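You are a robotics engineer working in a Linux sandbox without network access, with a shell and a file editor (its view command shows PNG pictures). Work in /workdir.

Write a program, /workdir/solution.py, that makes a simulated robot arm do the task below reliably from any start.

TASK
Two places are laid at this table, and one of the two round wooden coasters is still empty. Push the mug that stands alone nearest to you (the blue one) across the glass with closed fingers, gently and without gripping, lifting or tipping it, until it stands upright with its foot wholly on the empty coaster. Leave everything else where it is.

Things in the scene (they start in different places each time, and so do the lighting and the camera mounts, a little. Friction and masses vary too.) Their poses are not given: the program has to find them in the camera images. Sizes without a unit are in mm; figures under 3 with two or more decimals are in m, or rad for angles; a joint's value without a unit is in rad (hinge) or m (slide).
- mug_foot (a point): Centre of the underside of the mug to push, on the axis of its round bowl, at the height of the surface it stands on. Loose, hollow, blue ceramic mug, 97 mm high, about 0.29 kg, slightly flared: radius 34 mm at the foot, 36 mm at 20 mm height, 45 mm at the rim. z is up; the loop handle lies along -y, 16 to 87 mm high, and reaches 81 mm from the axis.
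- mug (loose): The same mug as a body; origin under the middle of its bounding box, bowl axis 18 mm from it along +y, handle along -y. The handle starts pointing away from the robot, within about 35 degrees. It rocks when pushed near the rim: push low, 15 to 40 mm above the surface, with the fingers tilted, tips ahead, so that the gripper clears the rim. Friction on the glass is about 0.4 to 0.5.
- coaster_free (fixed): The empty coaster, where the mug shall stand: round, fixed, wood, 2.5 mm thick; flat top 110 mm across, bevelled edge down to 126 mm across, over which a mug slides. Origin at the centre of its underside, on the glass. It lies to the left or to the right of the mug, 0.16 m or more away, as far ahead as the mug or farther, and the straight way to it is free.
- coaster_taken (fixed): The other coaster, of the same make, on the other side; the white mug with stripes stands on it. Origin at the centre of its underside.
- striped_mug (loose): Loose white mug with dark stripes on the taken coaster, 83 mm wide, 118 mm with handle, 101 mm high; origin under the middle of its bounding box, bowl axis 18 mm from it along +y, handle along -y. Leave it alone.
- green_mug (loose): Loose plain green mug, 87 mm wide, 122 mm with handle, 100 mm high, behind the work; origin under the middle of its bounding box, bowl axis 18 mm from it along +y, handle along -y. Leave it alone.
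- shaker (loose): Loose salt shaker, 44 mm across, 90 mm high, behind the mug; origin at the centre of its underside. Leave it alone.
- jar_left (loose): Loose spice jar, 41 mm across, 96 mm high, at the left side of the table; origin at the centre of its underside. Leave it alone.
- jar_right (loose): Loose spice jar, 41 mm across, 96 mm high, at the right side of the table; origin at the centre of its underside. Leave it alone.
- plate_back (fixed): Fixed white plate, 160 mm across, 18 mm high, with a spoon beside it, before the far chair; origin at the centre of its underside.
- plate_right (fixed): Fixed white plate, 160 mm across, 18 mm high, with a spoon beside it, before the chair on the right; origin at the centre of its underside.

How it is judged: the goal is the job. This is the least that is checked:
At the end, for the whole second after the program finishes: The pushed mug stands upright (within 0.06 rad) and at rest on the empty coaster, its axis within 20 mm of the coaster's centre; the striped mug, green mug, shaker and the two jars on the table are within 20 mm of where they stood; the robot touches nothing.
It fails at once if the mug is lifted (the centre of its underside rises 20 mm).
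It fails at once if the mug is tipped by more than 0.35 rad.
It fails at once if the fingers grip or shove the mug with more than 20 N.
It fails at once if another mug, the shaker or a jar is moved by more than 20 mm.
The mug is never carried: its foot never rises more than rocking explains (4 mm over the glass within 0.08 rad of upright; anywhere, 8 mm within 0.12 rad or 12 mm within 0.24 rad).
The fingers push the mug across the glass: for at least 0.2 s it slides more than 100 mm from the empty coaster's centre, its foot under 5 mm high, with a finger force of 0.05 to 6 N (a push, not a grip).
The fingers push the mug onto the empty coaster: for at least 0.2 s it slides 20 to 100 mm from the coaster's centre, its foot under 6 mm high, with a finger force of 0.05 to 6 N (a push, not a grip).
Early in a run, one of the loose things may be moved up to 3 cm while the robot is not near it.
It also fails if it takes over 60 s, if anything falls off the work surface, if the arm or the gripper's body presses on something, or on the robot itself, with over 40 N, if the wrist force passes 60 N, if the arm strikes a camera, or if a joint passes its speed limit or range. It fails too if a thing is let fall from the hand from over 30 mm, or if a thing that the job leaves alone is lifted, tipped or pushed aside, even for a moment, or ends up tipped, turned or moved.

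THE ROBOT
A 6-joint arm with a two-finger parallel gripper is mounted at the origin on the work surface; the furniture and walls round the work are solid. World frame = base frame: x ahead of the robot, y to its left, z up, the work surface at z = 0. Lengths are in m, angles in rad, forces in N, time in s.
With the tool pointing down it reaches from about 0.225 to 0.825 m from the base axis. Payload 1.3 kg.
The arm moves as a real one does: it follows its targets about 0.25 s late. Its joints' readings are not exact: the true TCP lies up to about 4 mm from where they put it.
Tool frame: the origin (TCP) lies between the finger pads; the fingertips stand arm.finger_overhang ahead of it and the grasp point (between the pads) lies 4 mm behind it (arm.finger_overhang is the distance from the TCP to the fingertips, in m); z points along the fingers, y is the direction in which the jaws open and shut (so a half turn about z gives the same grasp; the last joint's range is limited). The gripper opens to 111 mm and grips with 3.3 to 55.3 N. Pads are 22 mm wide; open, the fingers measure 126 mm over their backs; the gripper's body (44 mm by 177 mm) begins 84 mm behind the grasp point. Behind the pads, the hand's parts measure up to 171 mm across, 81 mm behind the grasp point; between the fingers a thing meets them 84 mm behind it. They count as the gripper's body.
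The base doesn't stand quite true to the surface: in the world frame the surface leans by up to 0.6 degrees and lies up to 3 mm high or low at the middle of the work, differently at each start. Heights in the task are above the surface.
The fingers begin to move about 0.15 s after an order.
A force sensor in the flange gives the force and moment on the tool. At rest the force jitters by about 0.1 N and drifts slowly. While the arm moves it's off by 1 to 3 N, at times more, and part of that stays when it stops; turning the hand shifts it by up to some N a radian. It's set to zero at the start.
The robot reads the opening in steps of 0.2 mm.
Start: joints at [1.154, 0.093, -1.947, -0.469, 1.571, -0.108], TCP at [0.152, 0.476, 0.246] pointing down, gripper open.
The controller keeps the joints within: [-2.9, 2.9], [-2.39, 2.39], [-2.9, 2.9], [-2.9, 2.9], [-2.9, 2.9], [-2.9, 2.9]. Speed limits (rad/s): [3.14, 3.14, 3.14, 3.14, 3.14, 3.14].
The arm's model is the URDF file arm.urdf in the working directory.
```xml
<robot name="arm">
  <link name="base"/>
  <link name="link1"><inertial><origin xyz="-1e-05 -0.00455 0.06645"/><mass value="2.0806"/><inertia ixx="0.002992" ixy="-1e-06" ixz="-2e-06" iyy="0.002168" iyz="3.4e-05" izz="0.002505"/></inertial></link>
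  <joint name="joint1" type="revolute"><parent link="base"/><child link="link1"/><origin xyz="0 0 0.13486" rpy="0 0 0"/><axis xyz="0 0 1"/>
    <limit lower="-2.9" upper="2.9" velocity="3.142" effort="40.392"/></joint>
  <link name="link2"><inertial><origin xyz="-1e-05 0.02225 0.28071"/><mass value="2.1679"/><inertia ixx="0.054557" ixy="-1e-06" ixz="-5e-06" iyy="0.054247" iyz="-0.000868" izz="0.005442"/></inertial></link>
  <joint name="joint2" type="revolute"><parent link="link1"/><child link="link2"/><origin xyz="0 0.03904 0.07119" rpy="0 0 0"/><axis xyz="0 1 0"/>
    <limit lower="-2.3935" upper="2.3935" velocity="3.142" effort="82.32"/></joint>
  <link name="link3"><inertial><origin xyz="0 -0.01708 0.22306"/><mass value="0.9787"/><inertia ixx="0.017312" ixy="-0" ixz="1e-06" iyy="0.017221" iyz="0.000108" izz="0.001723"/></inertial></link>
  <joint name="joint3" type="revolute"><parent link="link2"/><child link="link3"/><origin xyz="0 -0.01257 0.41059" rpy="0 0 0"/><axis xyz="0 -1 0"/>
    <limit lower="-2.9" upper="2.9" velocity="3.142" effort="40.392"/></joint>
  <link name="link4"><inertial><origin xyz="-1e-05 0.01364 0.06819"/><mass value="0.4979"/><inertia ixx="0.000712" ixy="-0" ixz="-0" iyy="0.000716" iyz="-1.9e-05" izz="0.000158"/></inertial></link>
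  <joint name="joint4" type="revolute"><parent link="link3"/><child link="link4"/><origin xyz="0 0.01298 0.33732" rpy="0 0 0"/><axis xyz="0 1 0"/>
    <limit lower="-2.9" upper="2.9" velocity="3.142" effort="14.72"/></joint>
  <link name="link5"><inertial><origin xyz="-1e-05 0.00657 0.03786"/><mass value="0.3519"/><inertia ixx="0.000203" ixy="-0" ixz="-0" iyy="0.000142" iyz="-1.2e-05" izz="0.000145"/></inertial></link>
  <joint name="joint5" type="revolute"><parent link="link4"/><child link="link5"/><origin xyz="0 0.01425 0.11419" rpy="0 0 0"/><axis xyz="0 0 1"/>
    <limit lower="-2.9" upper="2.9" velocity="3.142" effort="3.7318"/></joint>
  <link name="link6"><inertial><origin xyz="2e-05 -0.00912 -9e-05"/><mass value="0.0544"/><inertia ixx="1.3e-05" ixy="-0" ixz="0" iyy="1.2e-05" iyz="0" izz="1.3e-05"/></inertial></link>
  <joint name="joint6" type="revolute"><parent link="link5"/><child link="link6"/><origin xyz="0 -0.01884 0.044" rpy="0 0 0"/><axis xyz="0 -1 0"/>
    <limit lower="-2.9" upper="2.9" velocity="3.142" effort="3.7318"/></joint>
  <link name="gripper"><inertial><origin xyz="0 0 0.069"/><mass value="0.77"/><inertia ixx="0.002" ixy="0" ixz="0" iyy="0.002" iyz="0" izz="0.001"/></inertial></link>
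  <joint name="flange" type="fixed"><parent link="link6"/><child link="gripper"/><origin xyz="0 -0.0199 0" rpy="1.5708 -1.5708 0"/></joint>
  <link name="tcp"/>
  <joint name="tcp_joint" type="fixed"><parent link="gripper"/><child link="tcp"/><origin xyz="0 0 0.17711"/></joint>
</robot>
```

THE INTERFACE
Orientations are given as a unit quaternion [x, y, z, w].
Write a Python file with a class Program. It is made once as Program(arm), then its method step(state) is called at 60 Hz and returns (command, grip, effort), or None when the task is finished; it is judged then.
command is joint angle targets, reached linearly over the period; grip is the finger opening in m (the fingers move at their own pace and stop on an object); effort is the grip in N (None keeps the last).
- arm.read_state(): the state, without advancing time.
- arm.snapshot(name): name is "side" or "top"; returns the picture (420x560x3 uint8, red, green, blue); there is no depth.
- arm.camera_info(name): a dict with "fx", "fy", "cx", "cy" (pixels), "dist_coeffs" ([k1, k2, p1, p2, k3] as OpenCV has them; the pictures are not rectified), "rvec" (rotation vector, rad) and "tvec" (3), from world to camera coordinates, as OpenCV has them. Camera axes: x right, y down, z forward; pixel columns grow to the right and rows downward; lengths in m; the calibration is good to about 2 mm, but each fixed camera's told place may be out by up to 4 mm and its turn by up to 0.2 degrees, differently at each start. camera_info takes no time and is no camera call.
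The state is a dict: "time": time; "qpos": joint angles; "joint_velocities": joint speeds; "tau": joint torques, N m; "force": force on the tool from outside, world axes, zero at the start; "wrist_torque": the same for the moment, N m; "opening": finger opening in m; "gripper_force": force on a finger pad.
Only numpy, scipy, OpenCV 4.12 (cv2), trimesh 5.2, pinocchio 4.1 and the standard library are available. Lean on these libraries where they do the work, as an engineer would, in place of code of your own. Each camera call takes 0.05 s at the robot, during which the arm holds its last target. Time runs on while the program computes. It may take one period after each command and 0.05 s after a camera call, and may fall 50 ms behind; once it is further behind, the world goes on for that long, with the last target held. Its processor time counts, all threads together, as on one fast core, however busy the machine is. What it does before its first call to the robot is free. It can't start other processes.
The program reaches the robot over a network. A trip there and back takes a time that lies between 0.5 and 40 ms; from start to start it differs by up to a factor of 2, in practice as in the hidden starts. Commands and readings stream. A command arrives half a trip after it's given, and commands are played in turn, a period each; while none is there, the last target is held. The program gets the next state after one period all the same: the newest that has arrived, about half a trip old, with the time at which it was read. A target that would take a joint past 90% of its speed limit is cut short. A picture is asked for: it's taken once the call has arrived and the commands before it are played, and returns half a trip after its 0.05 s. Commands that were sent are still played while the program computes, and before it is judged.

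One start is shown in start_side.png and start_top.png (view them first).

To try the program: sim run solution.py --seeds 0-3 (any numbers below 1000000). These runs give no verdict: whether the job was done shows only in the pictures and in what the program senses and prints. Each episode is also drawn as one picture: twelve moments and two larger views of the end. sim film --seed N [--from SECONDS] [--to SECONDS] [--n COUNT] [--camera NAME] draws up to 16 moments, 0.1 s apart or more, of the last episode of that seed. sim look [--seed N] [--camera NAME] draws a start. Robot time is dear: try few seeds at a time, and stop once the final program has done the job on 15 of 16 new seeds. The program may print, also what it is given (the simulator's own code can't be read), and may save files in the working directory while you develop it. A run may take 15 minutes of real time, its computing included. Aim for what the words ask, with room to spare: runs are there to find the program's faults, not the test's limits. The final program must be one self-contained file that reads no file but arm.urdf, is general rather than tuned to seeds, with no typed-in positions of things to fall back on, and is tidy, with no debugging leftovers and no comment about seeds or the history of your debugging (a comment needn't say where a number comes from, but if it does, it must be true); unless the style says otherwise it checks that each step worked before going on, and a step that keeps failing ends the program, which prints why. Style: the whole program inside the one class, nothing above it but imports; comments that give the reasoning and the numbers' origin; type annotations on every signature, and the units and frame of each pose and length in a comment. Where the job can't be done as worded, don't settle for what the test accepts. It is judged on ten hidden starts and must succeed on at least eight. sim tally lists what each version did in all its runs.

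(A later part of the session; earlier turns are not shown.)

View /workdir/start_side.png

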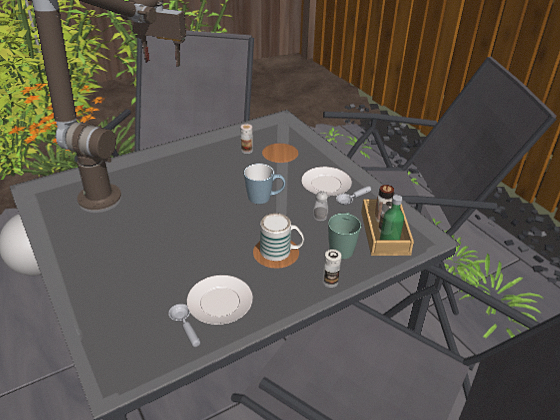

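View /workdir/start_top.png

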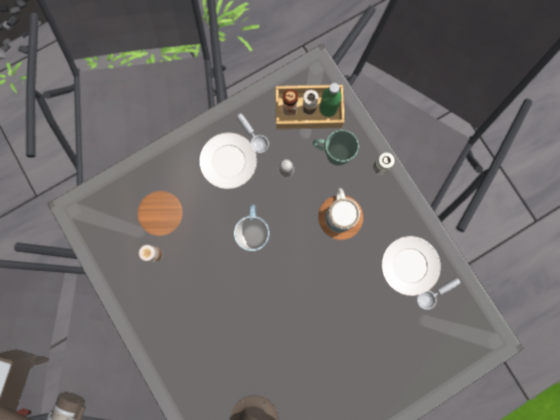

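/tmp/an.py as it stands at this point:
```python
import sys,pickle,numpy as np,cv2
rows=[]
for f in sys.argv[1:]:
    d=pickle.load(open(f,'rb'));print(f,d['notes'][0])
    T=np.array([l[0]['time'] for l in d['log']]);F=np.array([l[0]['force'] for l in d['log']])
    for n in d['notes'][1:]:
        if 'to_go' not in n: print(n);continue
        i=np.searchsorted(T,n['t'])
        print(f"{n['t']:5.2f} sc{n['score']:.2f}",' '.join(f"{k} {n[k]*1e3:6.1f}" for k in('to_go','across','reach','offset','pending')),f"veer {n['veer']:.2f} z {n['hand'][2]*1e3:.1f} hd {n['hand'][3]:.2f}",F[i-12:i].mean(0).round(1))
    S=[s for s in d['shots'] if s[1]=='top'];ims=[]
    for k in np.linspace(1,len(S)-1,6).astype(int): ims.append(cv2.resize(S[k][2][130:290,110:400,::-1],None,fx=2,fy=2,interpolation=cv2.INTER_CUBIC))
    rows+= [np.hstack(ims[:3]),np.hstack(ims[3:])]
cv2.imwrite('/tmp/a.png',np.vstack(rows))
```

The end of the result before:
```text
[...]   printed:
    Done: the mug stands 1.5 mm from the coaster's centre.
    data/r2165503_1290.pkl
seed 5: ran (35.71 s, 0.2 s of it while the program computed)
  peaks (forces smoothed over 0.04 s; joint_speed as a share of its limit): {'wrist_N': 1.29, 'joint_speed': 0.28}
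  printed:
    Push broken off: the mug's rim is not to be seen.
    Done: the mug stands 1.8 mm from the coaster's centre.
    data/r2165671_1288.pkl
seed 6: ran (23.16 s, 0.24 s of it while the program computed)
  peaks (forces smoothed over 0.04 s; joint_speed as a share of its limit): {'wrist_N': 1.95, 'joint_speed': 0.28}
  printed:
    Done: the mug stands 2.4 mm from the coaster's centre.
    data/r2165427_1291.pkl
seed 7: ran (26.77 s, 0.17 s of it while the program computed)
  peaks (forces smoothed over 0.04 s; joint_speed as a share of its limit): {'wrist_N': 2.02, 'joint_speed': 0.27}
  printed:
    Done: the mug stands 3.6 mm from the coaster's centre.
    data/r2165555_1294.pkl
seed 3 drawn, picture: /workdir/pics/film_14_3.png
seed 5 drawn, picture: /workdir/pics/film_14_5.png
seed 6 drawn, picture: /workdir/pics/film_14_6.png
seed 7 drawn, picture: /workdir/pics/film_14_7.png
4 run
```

```bash
cd /workdir; python3 /tmp/an.py data/r2165671_1288.pkl data/r2165555_1294.pkl; python3 - <<'E'
import pickle,cv2,numpy as np,glob
for f in sorted(glob.glob('data/r*.pkl')):
    d=pickle.load(open(f,'rb'));N=d['notes'][1:]
    print(f,min(n['score'] for n in N),[ (k,round(min(n[k] for n in N),4),round(max(n[k] for n in N),4)) for k in('across','reach','offset','veer')])
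d=pickle.load(open('data/r2165671_1288.pkl','rb'))
S=[s for s in d['shots'] if s[1]=='top'];t=np.array([s[0] for s in S]);k=np.where(np.diff(t)<.2)[0][0];print(t,k)
ims=[cv2.resize(s[2][150:290,200:400,::-1],None,fx=4,fy=4,interpolation=cv2.INTER_CUBIC) for s in (S[k-2],S[k-1],S[k],S[k+3])]
cv2.imwrite('/tmp/b.png',np.vstack([np.hstack(ims[:2]),np.hstack(ims[2:])]))
E
```

View /tmp/b.png

```text
data/r2165671_1288.pkl {}
15.88 sc0.86 to_go  306.1 across    0.0 reach   53.0 offset   -0.1 pending    0.0 veer 0.00 z 28.1 hd -1.28 [ 2.2 -2.1  0.5]
16.24 sc0.87 to_go  306.0 across   -0.0 reach   49.3 offset    0.0 pending    4.2 veer 0.00 z 28.0 hd -1.28 [ 2.  -2.   0.4]
16.61 sc0.87 to_go  306.0 across   -0.0 reach   41.7 offset    0.3 pending    4.6 veer 0.00 z 27.9 hd -1.28 [ 2.7 -2.1  0.4]
16.98 sc0.87 to_go  305.7 across   -0.0 reach   34.8 offset    0.6 pending    5.4 veer 0.00 z 27.6 hd -1.28 [ 1.5 -2.   1.2]
17.34 sc0.87 to_go  297.5 across    0.2 reach   34.6 offset    1.2 pending    5.1 veer 0.00 z 27.4 hd -1.28 [ 2.4 -0.9  1. ]
17.71 sc0.87 to_go  288.9 across   -0.4 reach   34.7 offset    1.4 pending    4.6 veer 0.01 z 27.6 hd -1.28 [ 1.7 -1.4 -0.2]
18.08 sc0.86 to_go  280.8 across   -1.6 reach   34.5 offset    1.2 pending    4.2 veer 0.03 z 28.7 hd -1.29 [ 2.3 -1.5 -0.9]
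18.45 sc0.87 to_go  273.1 across   -2.3 reach   34.7 offset    1.5 pending    4.7 veer 0.05 z 28.3 hd -1.32 [ 1.5 -1.   0.9]
18.82 sc0.88 to_go  264.9 across   -2.3 reach   34.7 offset    1.2 pending    4.6 veer 0.06 z 28.0 hd -1.35 [ 1.8 -1.1  1. ]
19.18 sc0.87 to_go  257.0 across   -1.8 reach   34.6 offset    1.0 pending    4.5 veer 0.03 z 27.5 hd -1.35 [ 1.8 -1.   0.9]
19.55 sc0.88 to_go  248.7 across   -2.3 reach   34.5 offset   -0.1 pending    4.2 veer 0.02 z 28.4 hd -1.33 [ 2.4 -1.6 -0. ]
19.92 sc0.88 to_go  241.1 across   -2.2 reach   34.7 offset    1.5 pending    4.8 veer 0.04 z 28.1 hd -1.33 [ 2.4 -1.   0.7]
20.29 sc0.88 to_go  233.3 across   -2.3 reach   34.4 offset    0.9 pending    4.6 veer 0.07 z 27.8 hd -1.36 [ 1.7 -1.1  1. ]
20.66 sc0.88 to_go  225.3 across   -1.8 reach   34.4 offset    0.8 pending    4.6 veer 0.04 z 27.5 hd -1.36 [ 2.6 -1.2  0.9]
21.02 sc0.87 to_go  216.9 across   -2.1 reach   34.4 offset    0.3 pending    4.3 veer 0.04 z 28.1 hd -1.34 [ 1.9 -1.7 -0. ]
21.39 sc0.86 to_go  209.5 across   -1.9 reach   34.2 offset    0.8 pending    4.8 veer 0.06 z 28.1 hd -1.35 [ 2.8 -1.3  1.1]
21.76 sc0.88 to_go  201.1 across   -2.5 reach   34.4 offset    1.2 pending    4.5 veer 0.06 z 28.0 hd -1.36 [ 2.  -1.5 -0.1]
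22.12 sc0.87 to_go  193.2 across   -3.0 reach   34.4 offset    1.5 pending    4.7 veer 0.09 z 27.9 hd -1.38 [ 2.1 -1.5  0.1]
22.50 sc0.82 to_go  185.2 across   -3.6 reach   34.1 offset    1.7 pending    4.5 veer 0.10 z 27.9 hd -1.40 [ 2.1 -1.3  0.4]
22.87 sc0.82 to_go  176.9 across   -4.0 reach   34.4 offset    2.0 pending    4.6 veer 0.11 z 27.9 hd -1.42 [ 2.  -1.1  0. ]
23.23 sc0.81 to_go  168.8 across   -4.5 reach   34.3 offset    2.1 pending    4.5 veer 0.13 z 27.9 hd -1.44 [ 1.9 -1.6 -0.6]
23.60 sc0.78 to_go  160.7 across   -4.9 reach   34.3 offset    2.2 pending    4.5 veer 0.14 z 28.0 hd -1.46 [ 1.9 -1.5 -0.1]
23.97 sc0.75 to_go  152.7 across   -5.1 reach   34.3 offset    2.1 pending    4.5 veer 0.15 z 28.0 hd -1.48 [ 2.  -1.9 -0.5]
24.33 sc0.75 to_go  144.6 across   -5.0 reach   34.3 offset    1.8 pending    4.4 veer 0.16 z 28.0 hd -1.49 [ 1.8 -2.  -0.2]
24.71 sc0.73 to_go  136.4 across   -4.7 reach   34.1 offset    1.3 pending    4.1 veer 0.16 z 28.1 hd -1.50 [ 1.9 -1.8 -0.8]
25.07 sc0.76 to_go  129.0 across   -4.0 reach   34.2 offset    0.7 pending    4.6 veer 0.15 z 27.8 hd -1.49 [ 2.3 -1.6  0. ]
25.44 sc0.72 to_go  121.1 across   -3.0 reach   34.2 offset   -0.1 pending    4.6 veer 0.14 z 27.8 hd -1.48 [ 2.  -1.3  0.3]
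25.81 sc0.75 to_go  113.5 across   -1.9 reach   33.8 offset   -1.2 pending    4.4 veer 0.11 z 27.9 hd -1.45 [ 2.3 -1.2  0.4]
26.18 sc0.73 to_go  105.0 across   -2.1 reach   33.7 offset   -1.6 pending    3.8 veer 0.09 z 28.8 hd -1.41 [ 2.1 -1.6 -0.2]
26.54 sc0.71 to_go   98.4 across   -1.9 reach   33.9 offset    0.5 pending    5.4 veer 0.12 z 27.7 hd -1.41 [ 2.5 -1.1  0.5]
26.92 sc0.71 to_go   90.2 across   -1.4 reach   33.6 offset   -0.4 pending    4.8 veer 0.17 z 27.6 hd -1.45 [ 1.6 -1.2  0.7]
27.28 sc0.72 to_go   84.4 across   -1.3 reach   30.8 offset   -0.3 pending    4.1 veer 0.10 z 27.7 hd -1.43 [ 2.3 -1.1  0.5]
27.65 sc0.75 to_go   77.0 across   -1.1 reach   30.8 offset    0.4 pending    4.7 veer 0.12 z 27.8 hd -1.41 [ 2.3 -1.4  0. ]
28.02 sc0.76 to_go   70.0 across   -1.4 reach   30.0 offset    0.2 pending    4.8 veer 0.15 z 27.8 hd -1.43 [ 2.  -1.3 -0.3]
28.38 sc0.74 to_go   61.8 across   -1.8 reach   29.8 offset    0.6 pending    4.6 veer 0.15 z 28.1 hd -1.44 [ 2.1 -1.2 -0.2]
28.75 sc0.73 to_go   54.0 across   -2.4 reach   29.6 offset    0.9 pending    4.6 veer 0.16 z 28.2 hd -1.45 [ 1.3 -0.9  1.1]
29.12 sc0.67 to_go   42.0 across   -1.1 reach   33.4 offset    0.5 pending    4.3 veer 0.18 z 28.0 hd -1.48 [ 1.7 -1.4  0.5]
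29.49 sc0.68 to_go   34.4 across   -0.2 reach   33.2 offset   -0.3 pending    4.4 veer 0.12 z 27.5 hd -1.47 [ 1.9 -1.3  0.7]
29.86 sc0.67 to_go   25.0 across    0.1 reach   33.9 offset   -1.5 pending    3.5 veer 0.10 z 29.0 hd -1.41 [ 1.3 -1.6 -0.2]
30.23 sc0.66 to_go   20.0 across    1.3 reach   33.5 offset   -0.0 pending    6.0 veer 0.12 z 26.7 hd -1.39 [ 2.6 -1.3  0.9]
30.59 sc0.67 to_go   11.8 across    1.4 reach   32.8 offset   -0.8 pending    5.0 veer 0.13 z 27.2 hd -1.38 [ 2.4 -1.2 -0. ]
30.96 sc0.67 to_go    4.0 across    1.4 reach   33.0 offset   -0.5 pending    4.0 veer 0.11 z 27.7 hd -1.36 [ 2.3 -1.5 -0.3]
data/r2165555_1294.pkl {}
 8.80 sc0.86 to_go  262.7 across   -0.0 reach   53.0 offset   -0.0 pending    0.0 veer 0.00 z 28.1 hd -1.28 [-2.5 -2.5  1. ]
 9.17 sc0.86 to_go  262.7 across   -0.0 reach   51.6 offset   -0.5 pending    6.7 veer 0.00 z 27.8 hd -1.27 [-2.5 -1.6  0.5]
 9.53 sc0.86 to_go  262.6 across   -0.0 reach   42.4 offset    1.3 pending    5.3 veer 0.00 z 27.3 hd -1.28 [-3.  -1.8  0.4]
 9.90 sc0.86 to_go  262.4 across   -0.1 reach   34.7 offset    0.5 pending    5.5 veer 0.00 z 27.5 hd -1.28 [-2.9 -1.8  0.5]
10.27 sc0.85 to_go  254.0 across   -0.6 reach   34.5 offset    1.1 pending    4.9 veer 0.00 z 27.7 hd -1.28 [-3.1 -0.9 -0.5]
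10.64 sc0.87 to_go  245.3 across   -1.8 reach   34.6 offset    1.2 pending    4.4 veer 0.03 z 28.6 hd -1.30 [-3.1 -0.9 -0.2]
11.01 sc0.85 to_go  237.4 across   -2.2 reach   34.7 offset    1.3 pending    4.5 veer 0.06 z 28.3 hd -1.33 [-3.1 -0.6  1. ]
11.38 sc0.85 to_go  229.5 across   -1.9 reach   34.6 offset    0.8 pending    4.5 veer 0.04 z 28.0 hd -1.35 [-2.9 -1.   1.1]
11.74 sc0.86 to_go  221.4 across   -1.5 reach   34.5 offset   -0.3 pending    4.3 veer 0.01 z 27.9 hd -1.34 [-2.7 -1.3  0.5]
12.11 sc0.88 to_go  213.1 across   -1.6 reach   34.6 offset   -0.8 pending    4.2 veer 0.00 z 28.6 hd -1.31 [-2.6 -0.9 -0.4]
12.47 sc0.86 to_go  206.2 across   -0.7 reach   34.6 offset    0.9 pending    5.1 veer 0.02 z 27.5 hd -1.31 [-2.6 -0.9  0.9]
12.85 sc0.83 to_go  198.1 across   -0.5 reach   34.1 offset    0.2 pending    4.6 veer 0.03 z 27.5 hd -1.32 [-2.5 -0.2  0.6]
13.22 sc0.85 to_go  189.9 across   -0.2 reach   34.4 offset    0.0 pending    4.6 veer 0.00 z 27.6 hd -1.31 [-3.  -0.8  0.6]
13.58 sc0.84 to_go  181.9 across   -0.4 reach   34.5 offset    0.6 pending    4.7 veer 0.01 z 27.8 hd -1.29 [-2.8 -1.3 -0. ]
13.95 sc0.84 to_go  173.6 across   -1.3 reach   34.6 offset    0.6 pending    4.6 veer 0.04 z 28.4 hd -1.30 [-3.1 -1.2 -0.3]
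14.32 sc0.83 to_go  165.7 across   -1.6 reach   34.4 offset    0.8 pending    4.6 veer 0.05 z 28.3 hd -1.33 [-3.5 -1.3  0.8]
14.68 sc0.83 to_go  157.8 across   -1.0 reach   34.3 offset    0.1 pending    4.4 veer 0.04 z 28.1 hd -1.35 [-3.2 -0.8  0.3]
15.06 sc0.83 to_go  150.0 across   -0.2 reach   33.8 offset   -0.8 pending    4.2 veer 0.01 z 27.6 hd -1.32 [-2.6 -1.2  0.8]
15.43 sc0.82 to_go  141.1 across   -0.7 reach   34.3 offset   -1.3 pending    3.7 veer -0.01 z 28.8 hd -1.29 [-2.8 -1.4 -0.3]
15.79 sc0.78 to_go  134.9 across    0.1 reach   34.5 offset    0.7 pending    5.7 veer 0.02 z 27.3 hd -1.29 [-2.8 -1.3  0.9]
16.16 sc0.77 to_go  126.6 across   -0.3 reach   34.1 offset    0.4 pending    5.0 veer 0.04 z 27.5 hd -1.31 [-3.3 -1.2  0.4]
16.52 sc0.79 to_go  118.1 across   -0.5 reach   34.0 offset    1.1 pending    4.5 veer 0.03 z 27.8 hd -1.31 [-2.8 -1.3 -0.4]
16.89 sc0.77 to_go  110.0 across   -1.1 reach   34.0 offset    0.7 pending    4.5 veer 0.05 z 28.3 hd -1.32 [-2.5 -1.1 -0.4]
17.27 sc0.74 to_go  102.3 across   -1.3 reach   33.7 offset    0.7 pending    4.5 veer 0.05 z 28.2 hd -1.34 [-2.9 -1.   0.3]
17.63 sc0.74 to_go   94.2 across   -1.1 reach   33.7 offset    0.5 pending    4.4 veer 0.05 z 28.1 hd -1.35 [-2.9 -0.9  0.3]
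18.00 sc0.75 to_go   87.8 across   -1.5 reach   32.9 offset    0.6 pending    5.2 veer 0.04 z 27.7 hd -1.34 [-3.2  0.2  0.9]
18.37 sc0.70 to_go   80.6 across   -6.1 reach   30.8 offset    5.3 pending    4.1 veer 0.06 z 28.0 hd -1.34 [-3.1 -1.   0.2]
18.73 sc0.76 to_go   73.2 across   -6.5 reach   30.8 offset    3.1 pending    4.3 veer 0.32 z 27.8 hd -1.40 [-3.2 -1.1 -0.2]
19.10 sc0.76 to_go   65.3 across   -8.9 reach   30.4 offset    3.6 pending    4.5 veer 0.20 z 28.1 hd -1.49 [-3.2 -1.  -0.2]
19.48 sc0.75 to_go   56.4 across  -10.5 reach   30.2 offset    5.1 pending    4.1 veer 0.23 z 28.2 hd -1.58 [-3.3 -0.5  0.6]
19.84 sc0.66 to_go   44.9 across   -8.2 reach   34.2 offset    3.6 pending    4.2 veer 0.28 z 28.0 hd -1.67 [-3.4 -0.6  0.8]
20.21 sc0.64 to_go   37.6 across   -6.5 reach   33.7 offset    1.4 pending    4.2 veer 0.16 z 27.9 hd -1.67 [-3.  -0.2  1.1]
20.57 sc0.66 to_go   29.7 across   -4.0 reach   33.9 offset   -1.4 pending    4.0 veer 0.10 z 29.0 hd -1.59 [-3.1 -0.6  0.8]
20.94 sc0.65 to_go   22.3 across   -1.4 reach   34.0 offset   -2.7 pending    4.2 veer 0.08 z 28.4 hd -1.51 [-2.6 -0.5  1.2]
21.31 sc0.67 to_go   14.8 across    0.5 reach   33.8 offset   -3.4 pending    4.3 veer 0.06 z 28.1 hd -1.42 [-2.6 -0.8  1.1]
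21.68 sc0.68 to_go    7.3 across    2.1 reach   33.5 offset   -3.7 pending    4.2 veer 0.07 z 28.0 hd -1.36 [-2.8 -0.7  0.6]
22.05 sc0.63 to_go    1.0 across    2.7 reach   34.4 offset   -3.1 pending    1.8 veer 0.06 z 28.0 hd -1.31 [-2.3 -1.   0.7]
data/r2165427_1291.pkl 0.6113958954811096 [('across', np.float64(-0.0094), np.float64(0.0017)), ('reach', np.float64(0.0311), np.float64(0.0531)), ('offset', np.float64(-0.0025), np.float64(0.0053)), ('veer', np.float64(-0.034), np.float64(0.2119))]
data/r2165503_1290.pkl 0.5731916427612305 [('across', np.float64(-0.0067), np.float64(0.0007)), ('reach', np.float64(0.0324), np.float64(0.0531)), ('offset', np.float64(-0.0024), np.float64(0.0046)), ('veer', 0.0, np.float64(0.3586))]
data/r2165555_1294.pkl 0.6345494985580444 [('across', np.float64(-0.0105), np.float64(0.0027)), ('reach', np.float64(0.0302), np.float64(0.053)), ('offset', np.float64(-0.0037), np.float64(0.0053)), ('veer', np.float64(-0.0114), np.float64(0.3191))]
data/r2165671_1288.pkl 0.6604771614074707 [('across', np.float64(-0.0051), np.float64(0.0014)), ('reach', np.float64(0.0296), np.float64(0.053)), ('offset', np.float64(-0.0016), np.float64(0.0022)), ('veer', 0.0, np.float64(0.1847))]
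[ 0.95    4.6667  8.8167  8.8667  8.9167 11.6667 11.7167 15.875  16.2417
 16.6083 16.975  17.3417 17.7083 18.0833 18.45   18.8167 19.1833 19.55
 19.9167 20.2917 20.6583 21.025  21.3917 21.7583 22.125  22.5    22.8667
 23.2333 23.6    23.9667 24.3333 24.7083 25.075  25.4417 25.8083 26.175
 26.5417 26.9167 27.2833 27.65   28.0167 28.3833 28.75   29.125  29.4917
 29.8583 30.225  30.5917 30.9583 34.3167] 2
```

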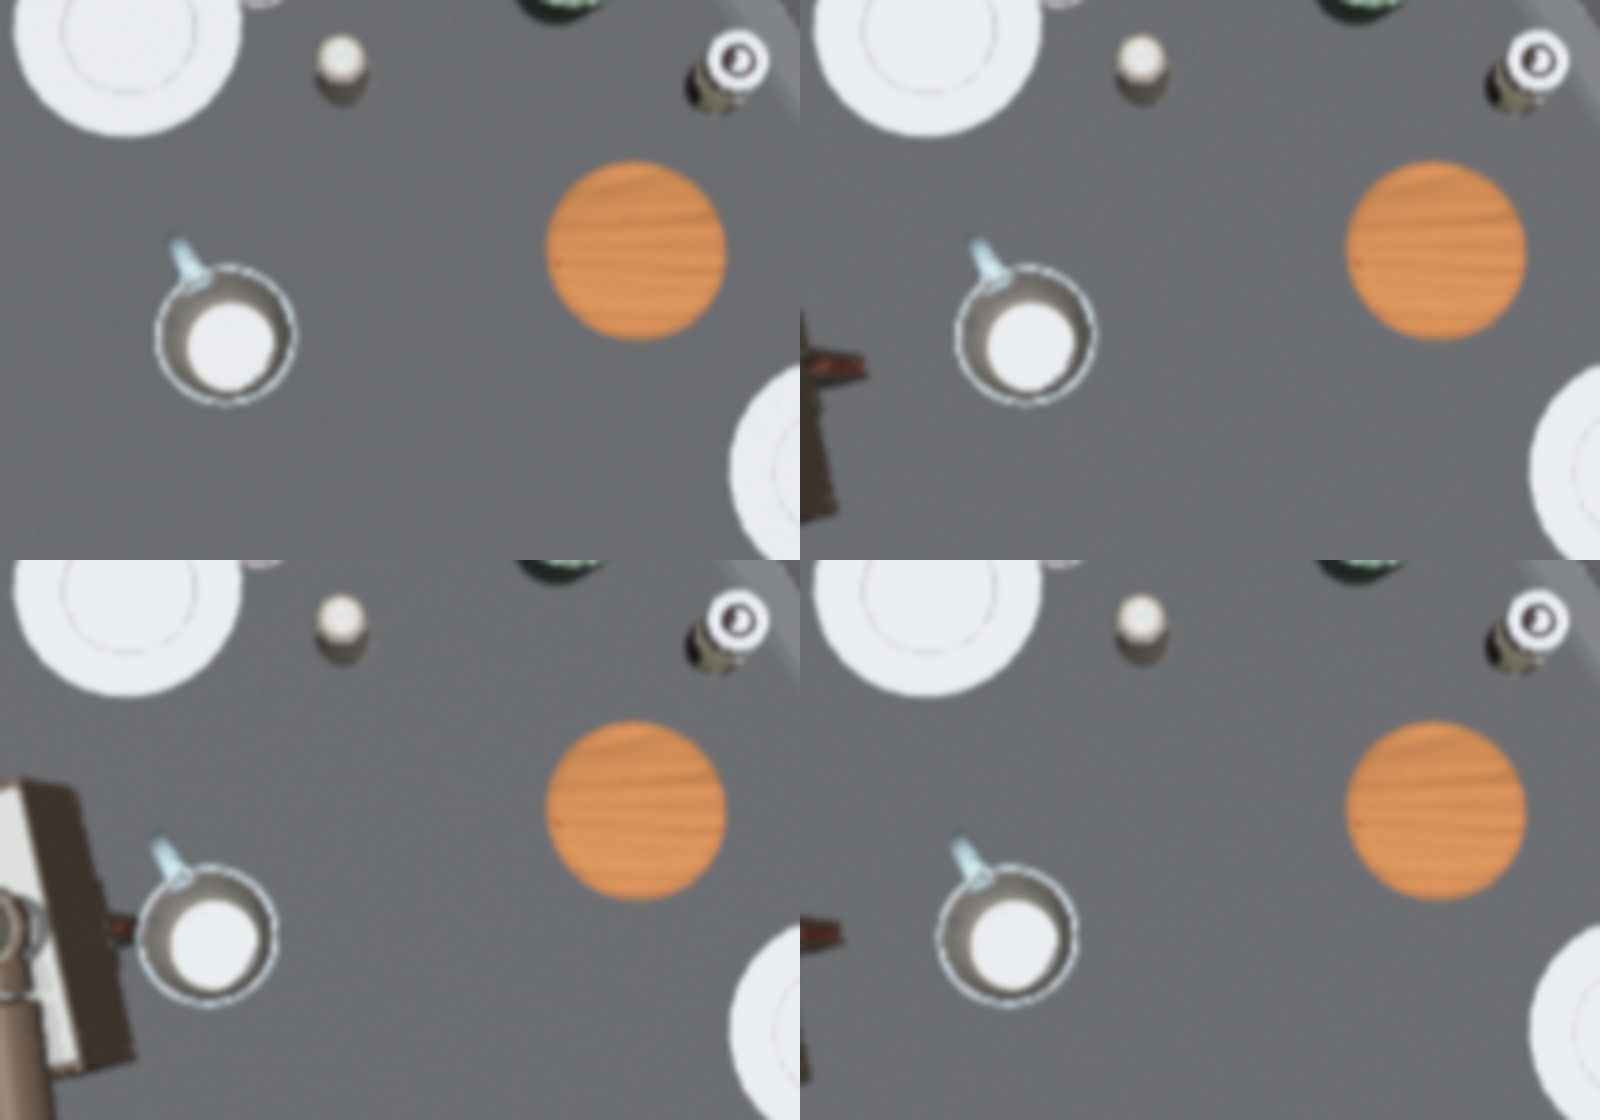

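```bash
cd /workdir; sim film --seed 5 --from 4.6 --to 7.6 --n 16 --camera top
```

```text
picture: /workdir/pics/part_0_5.png
```

View /workdir/pics/part_0_5.png

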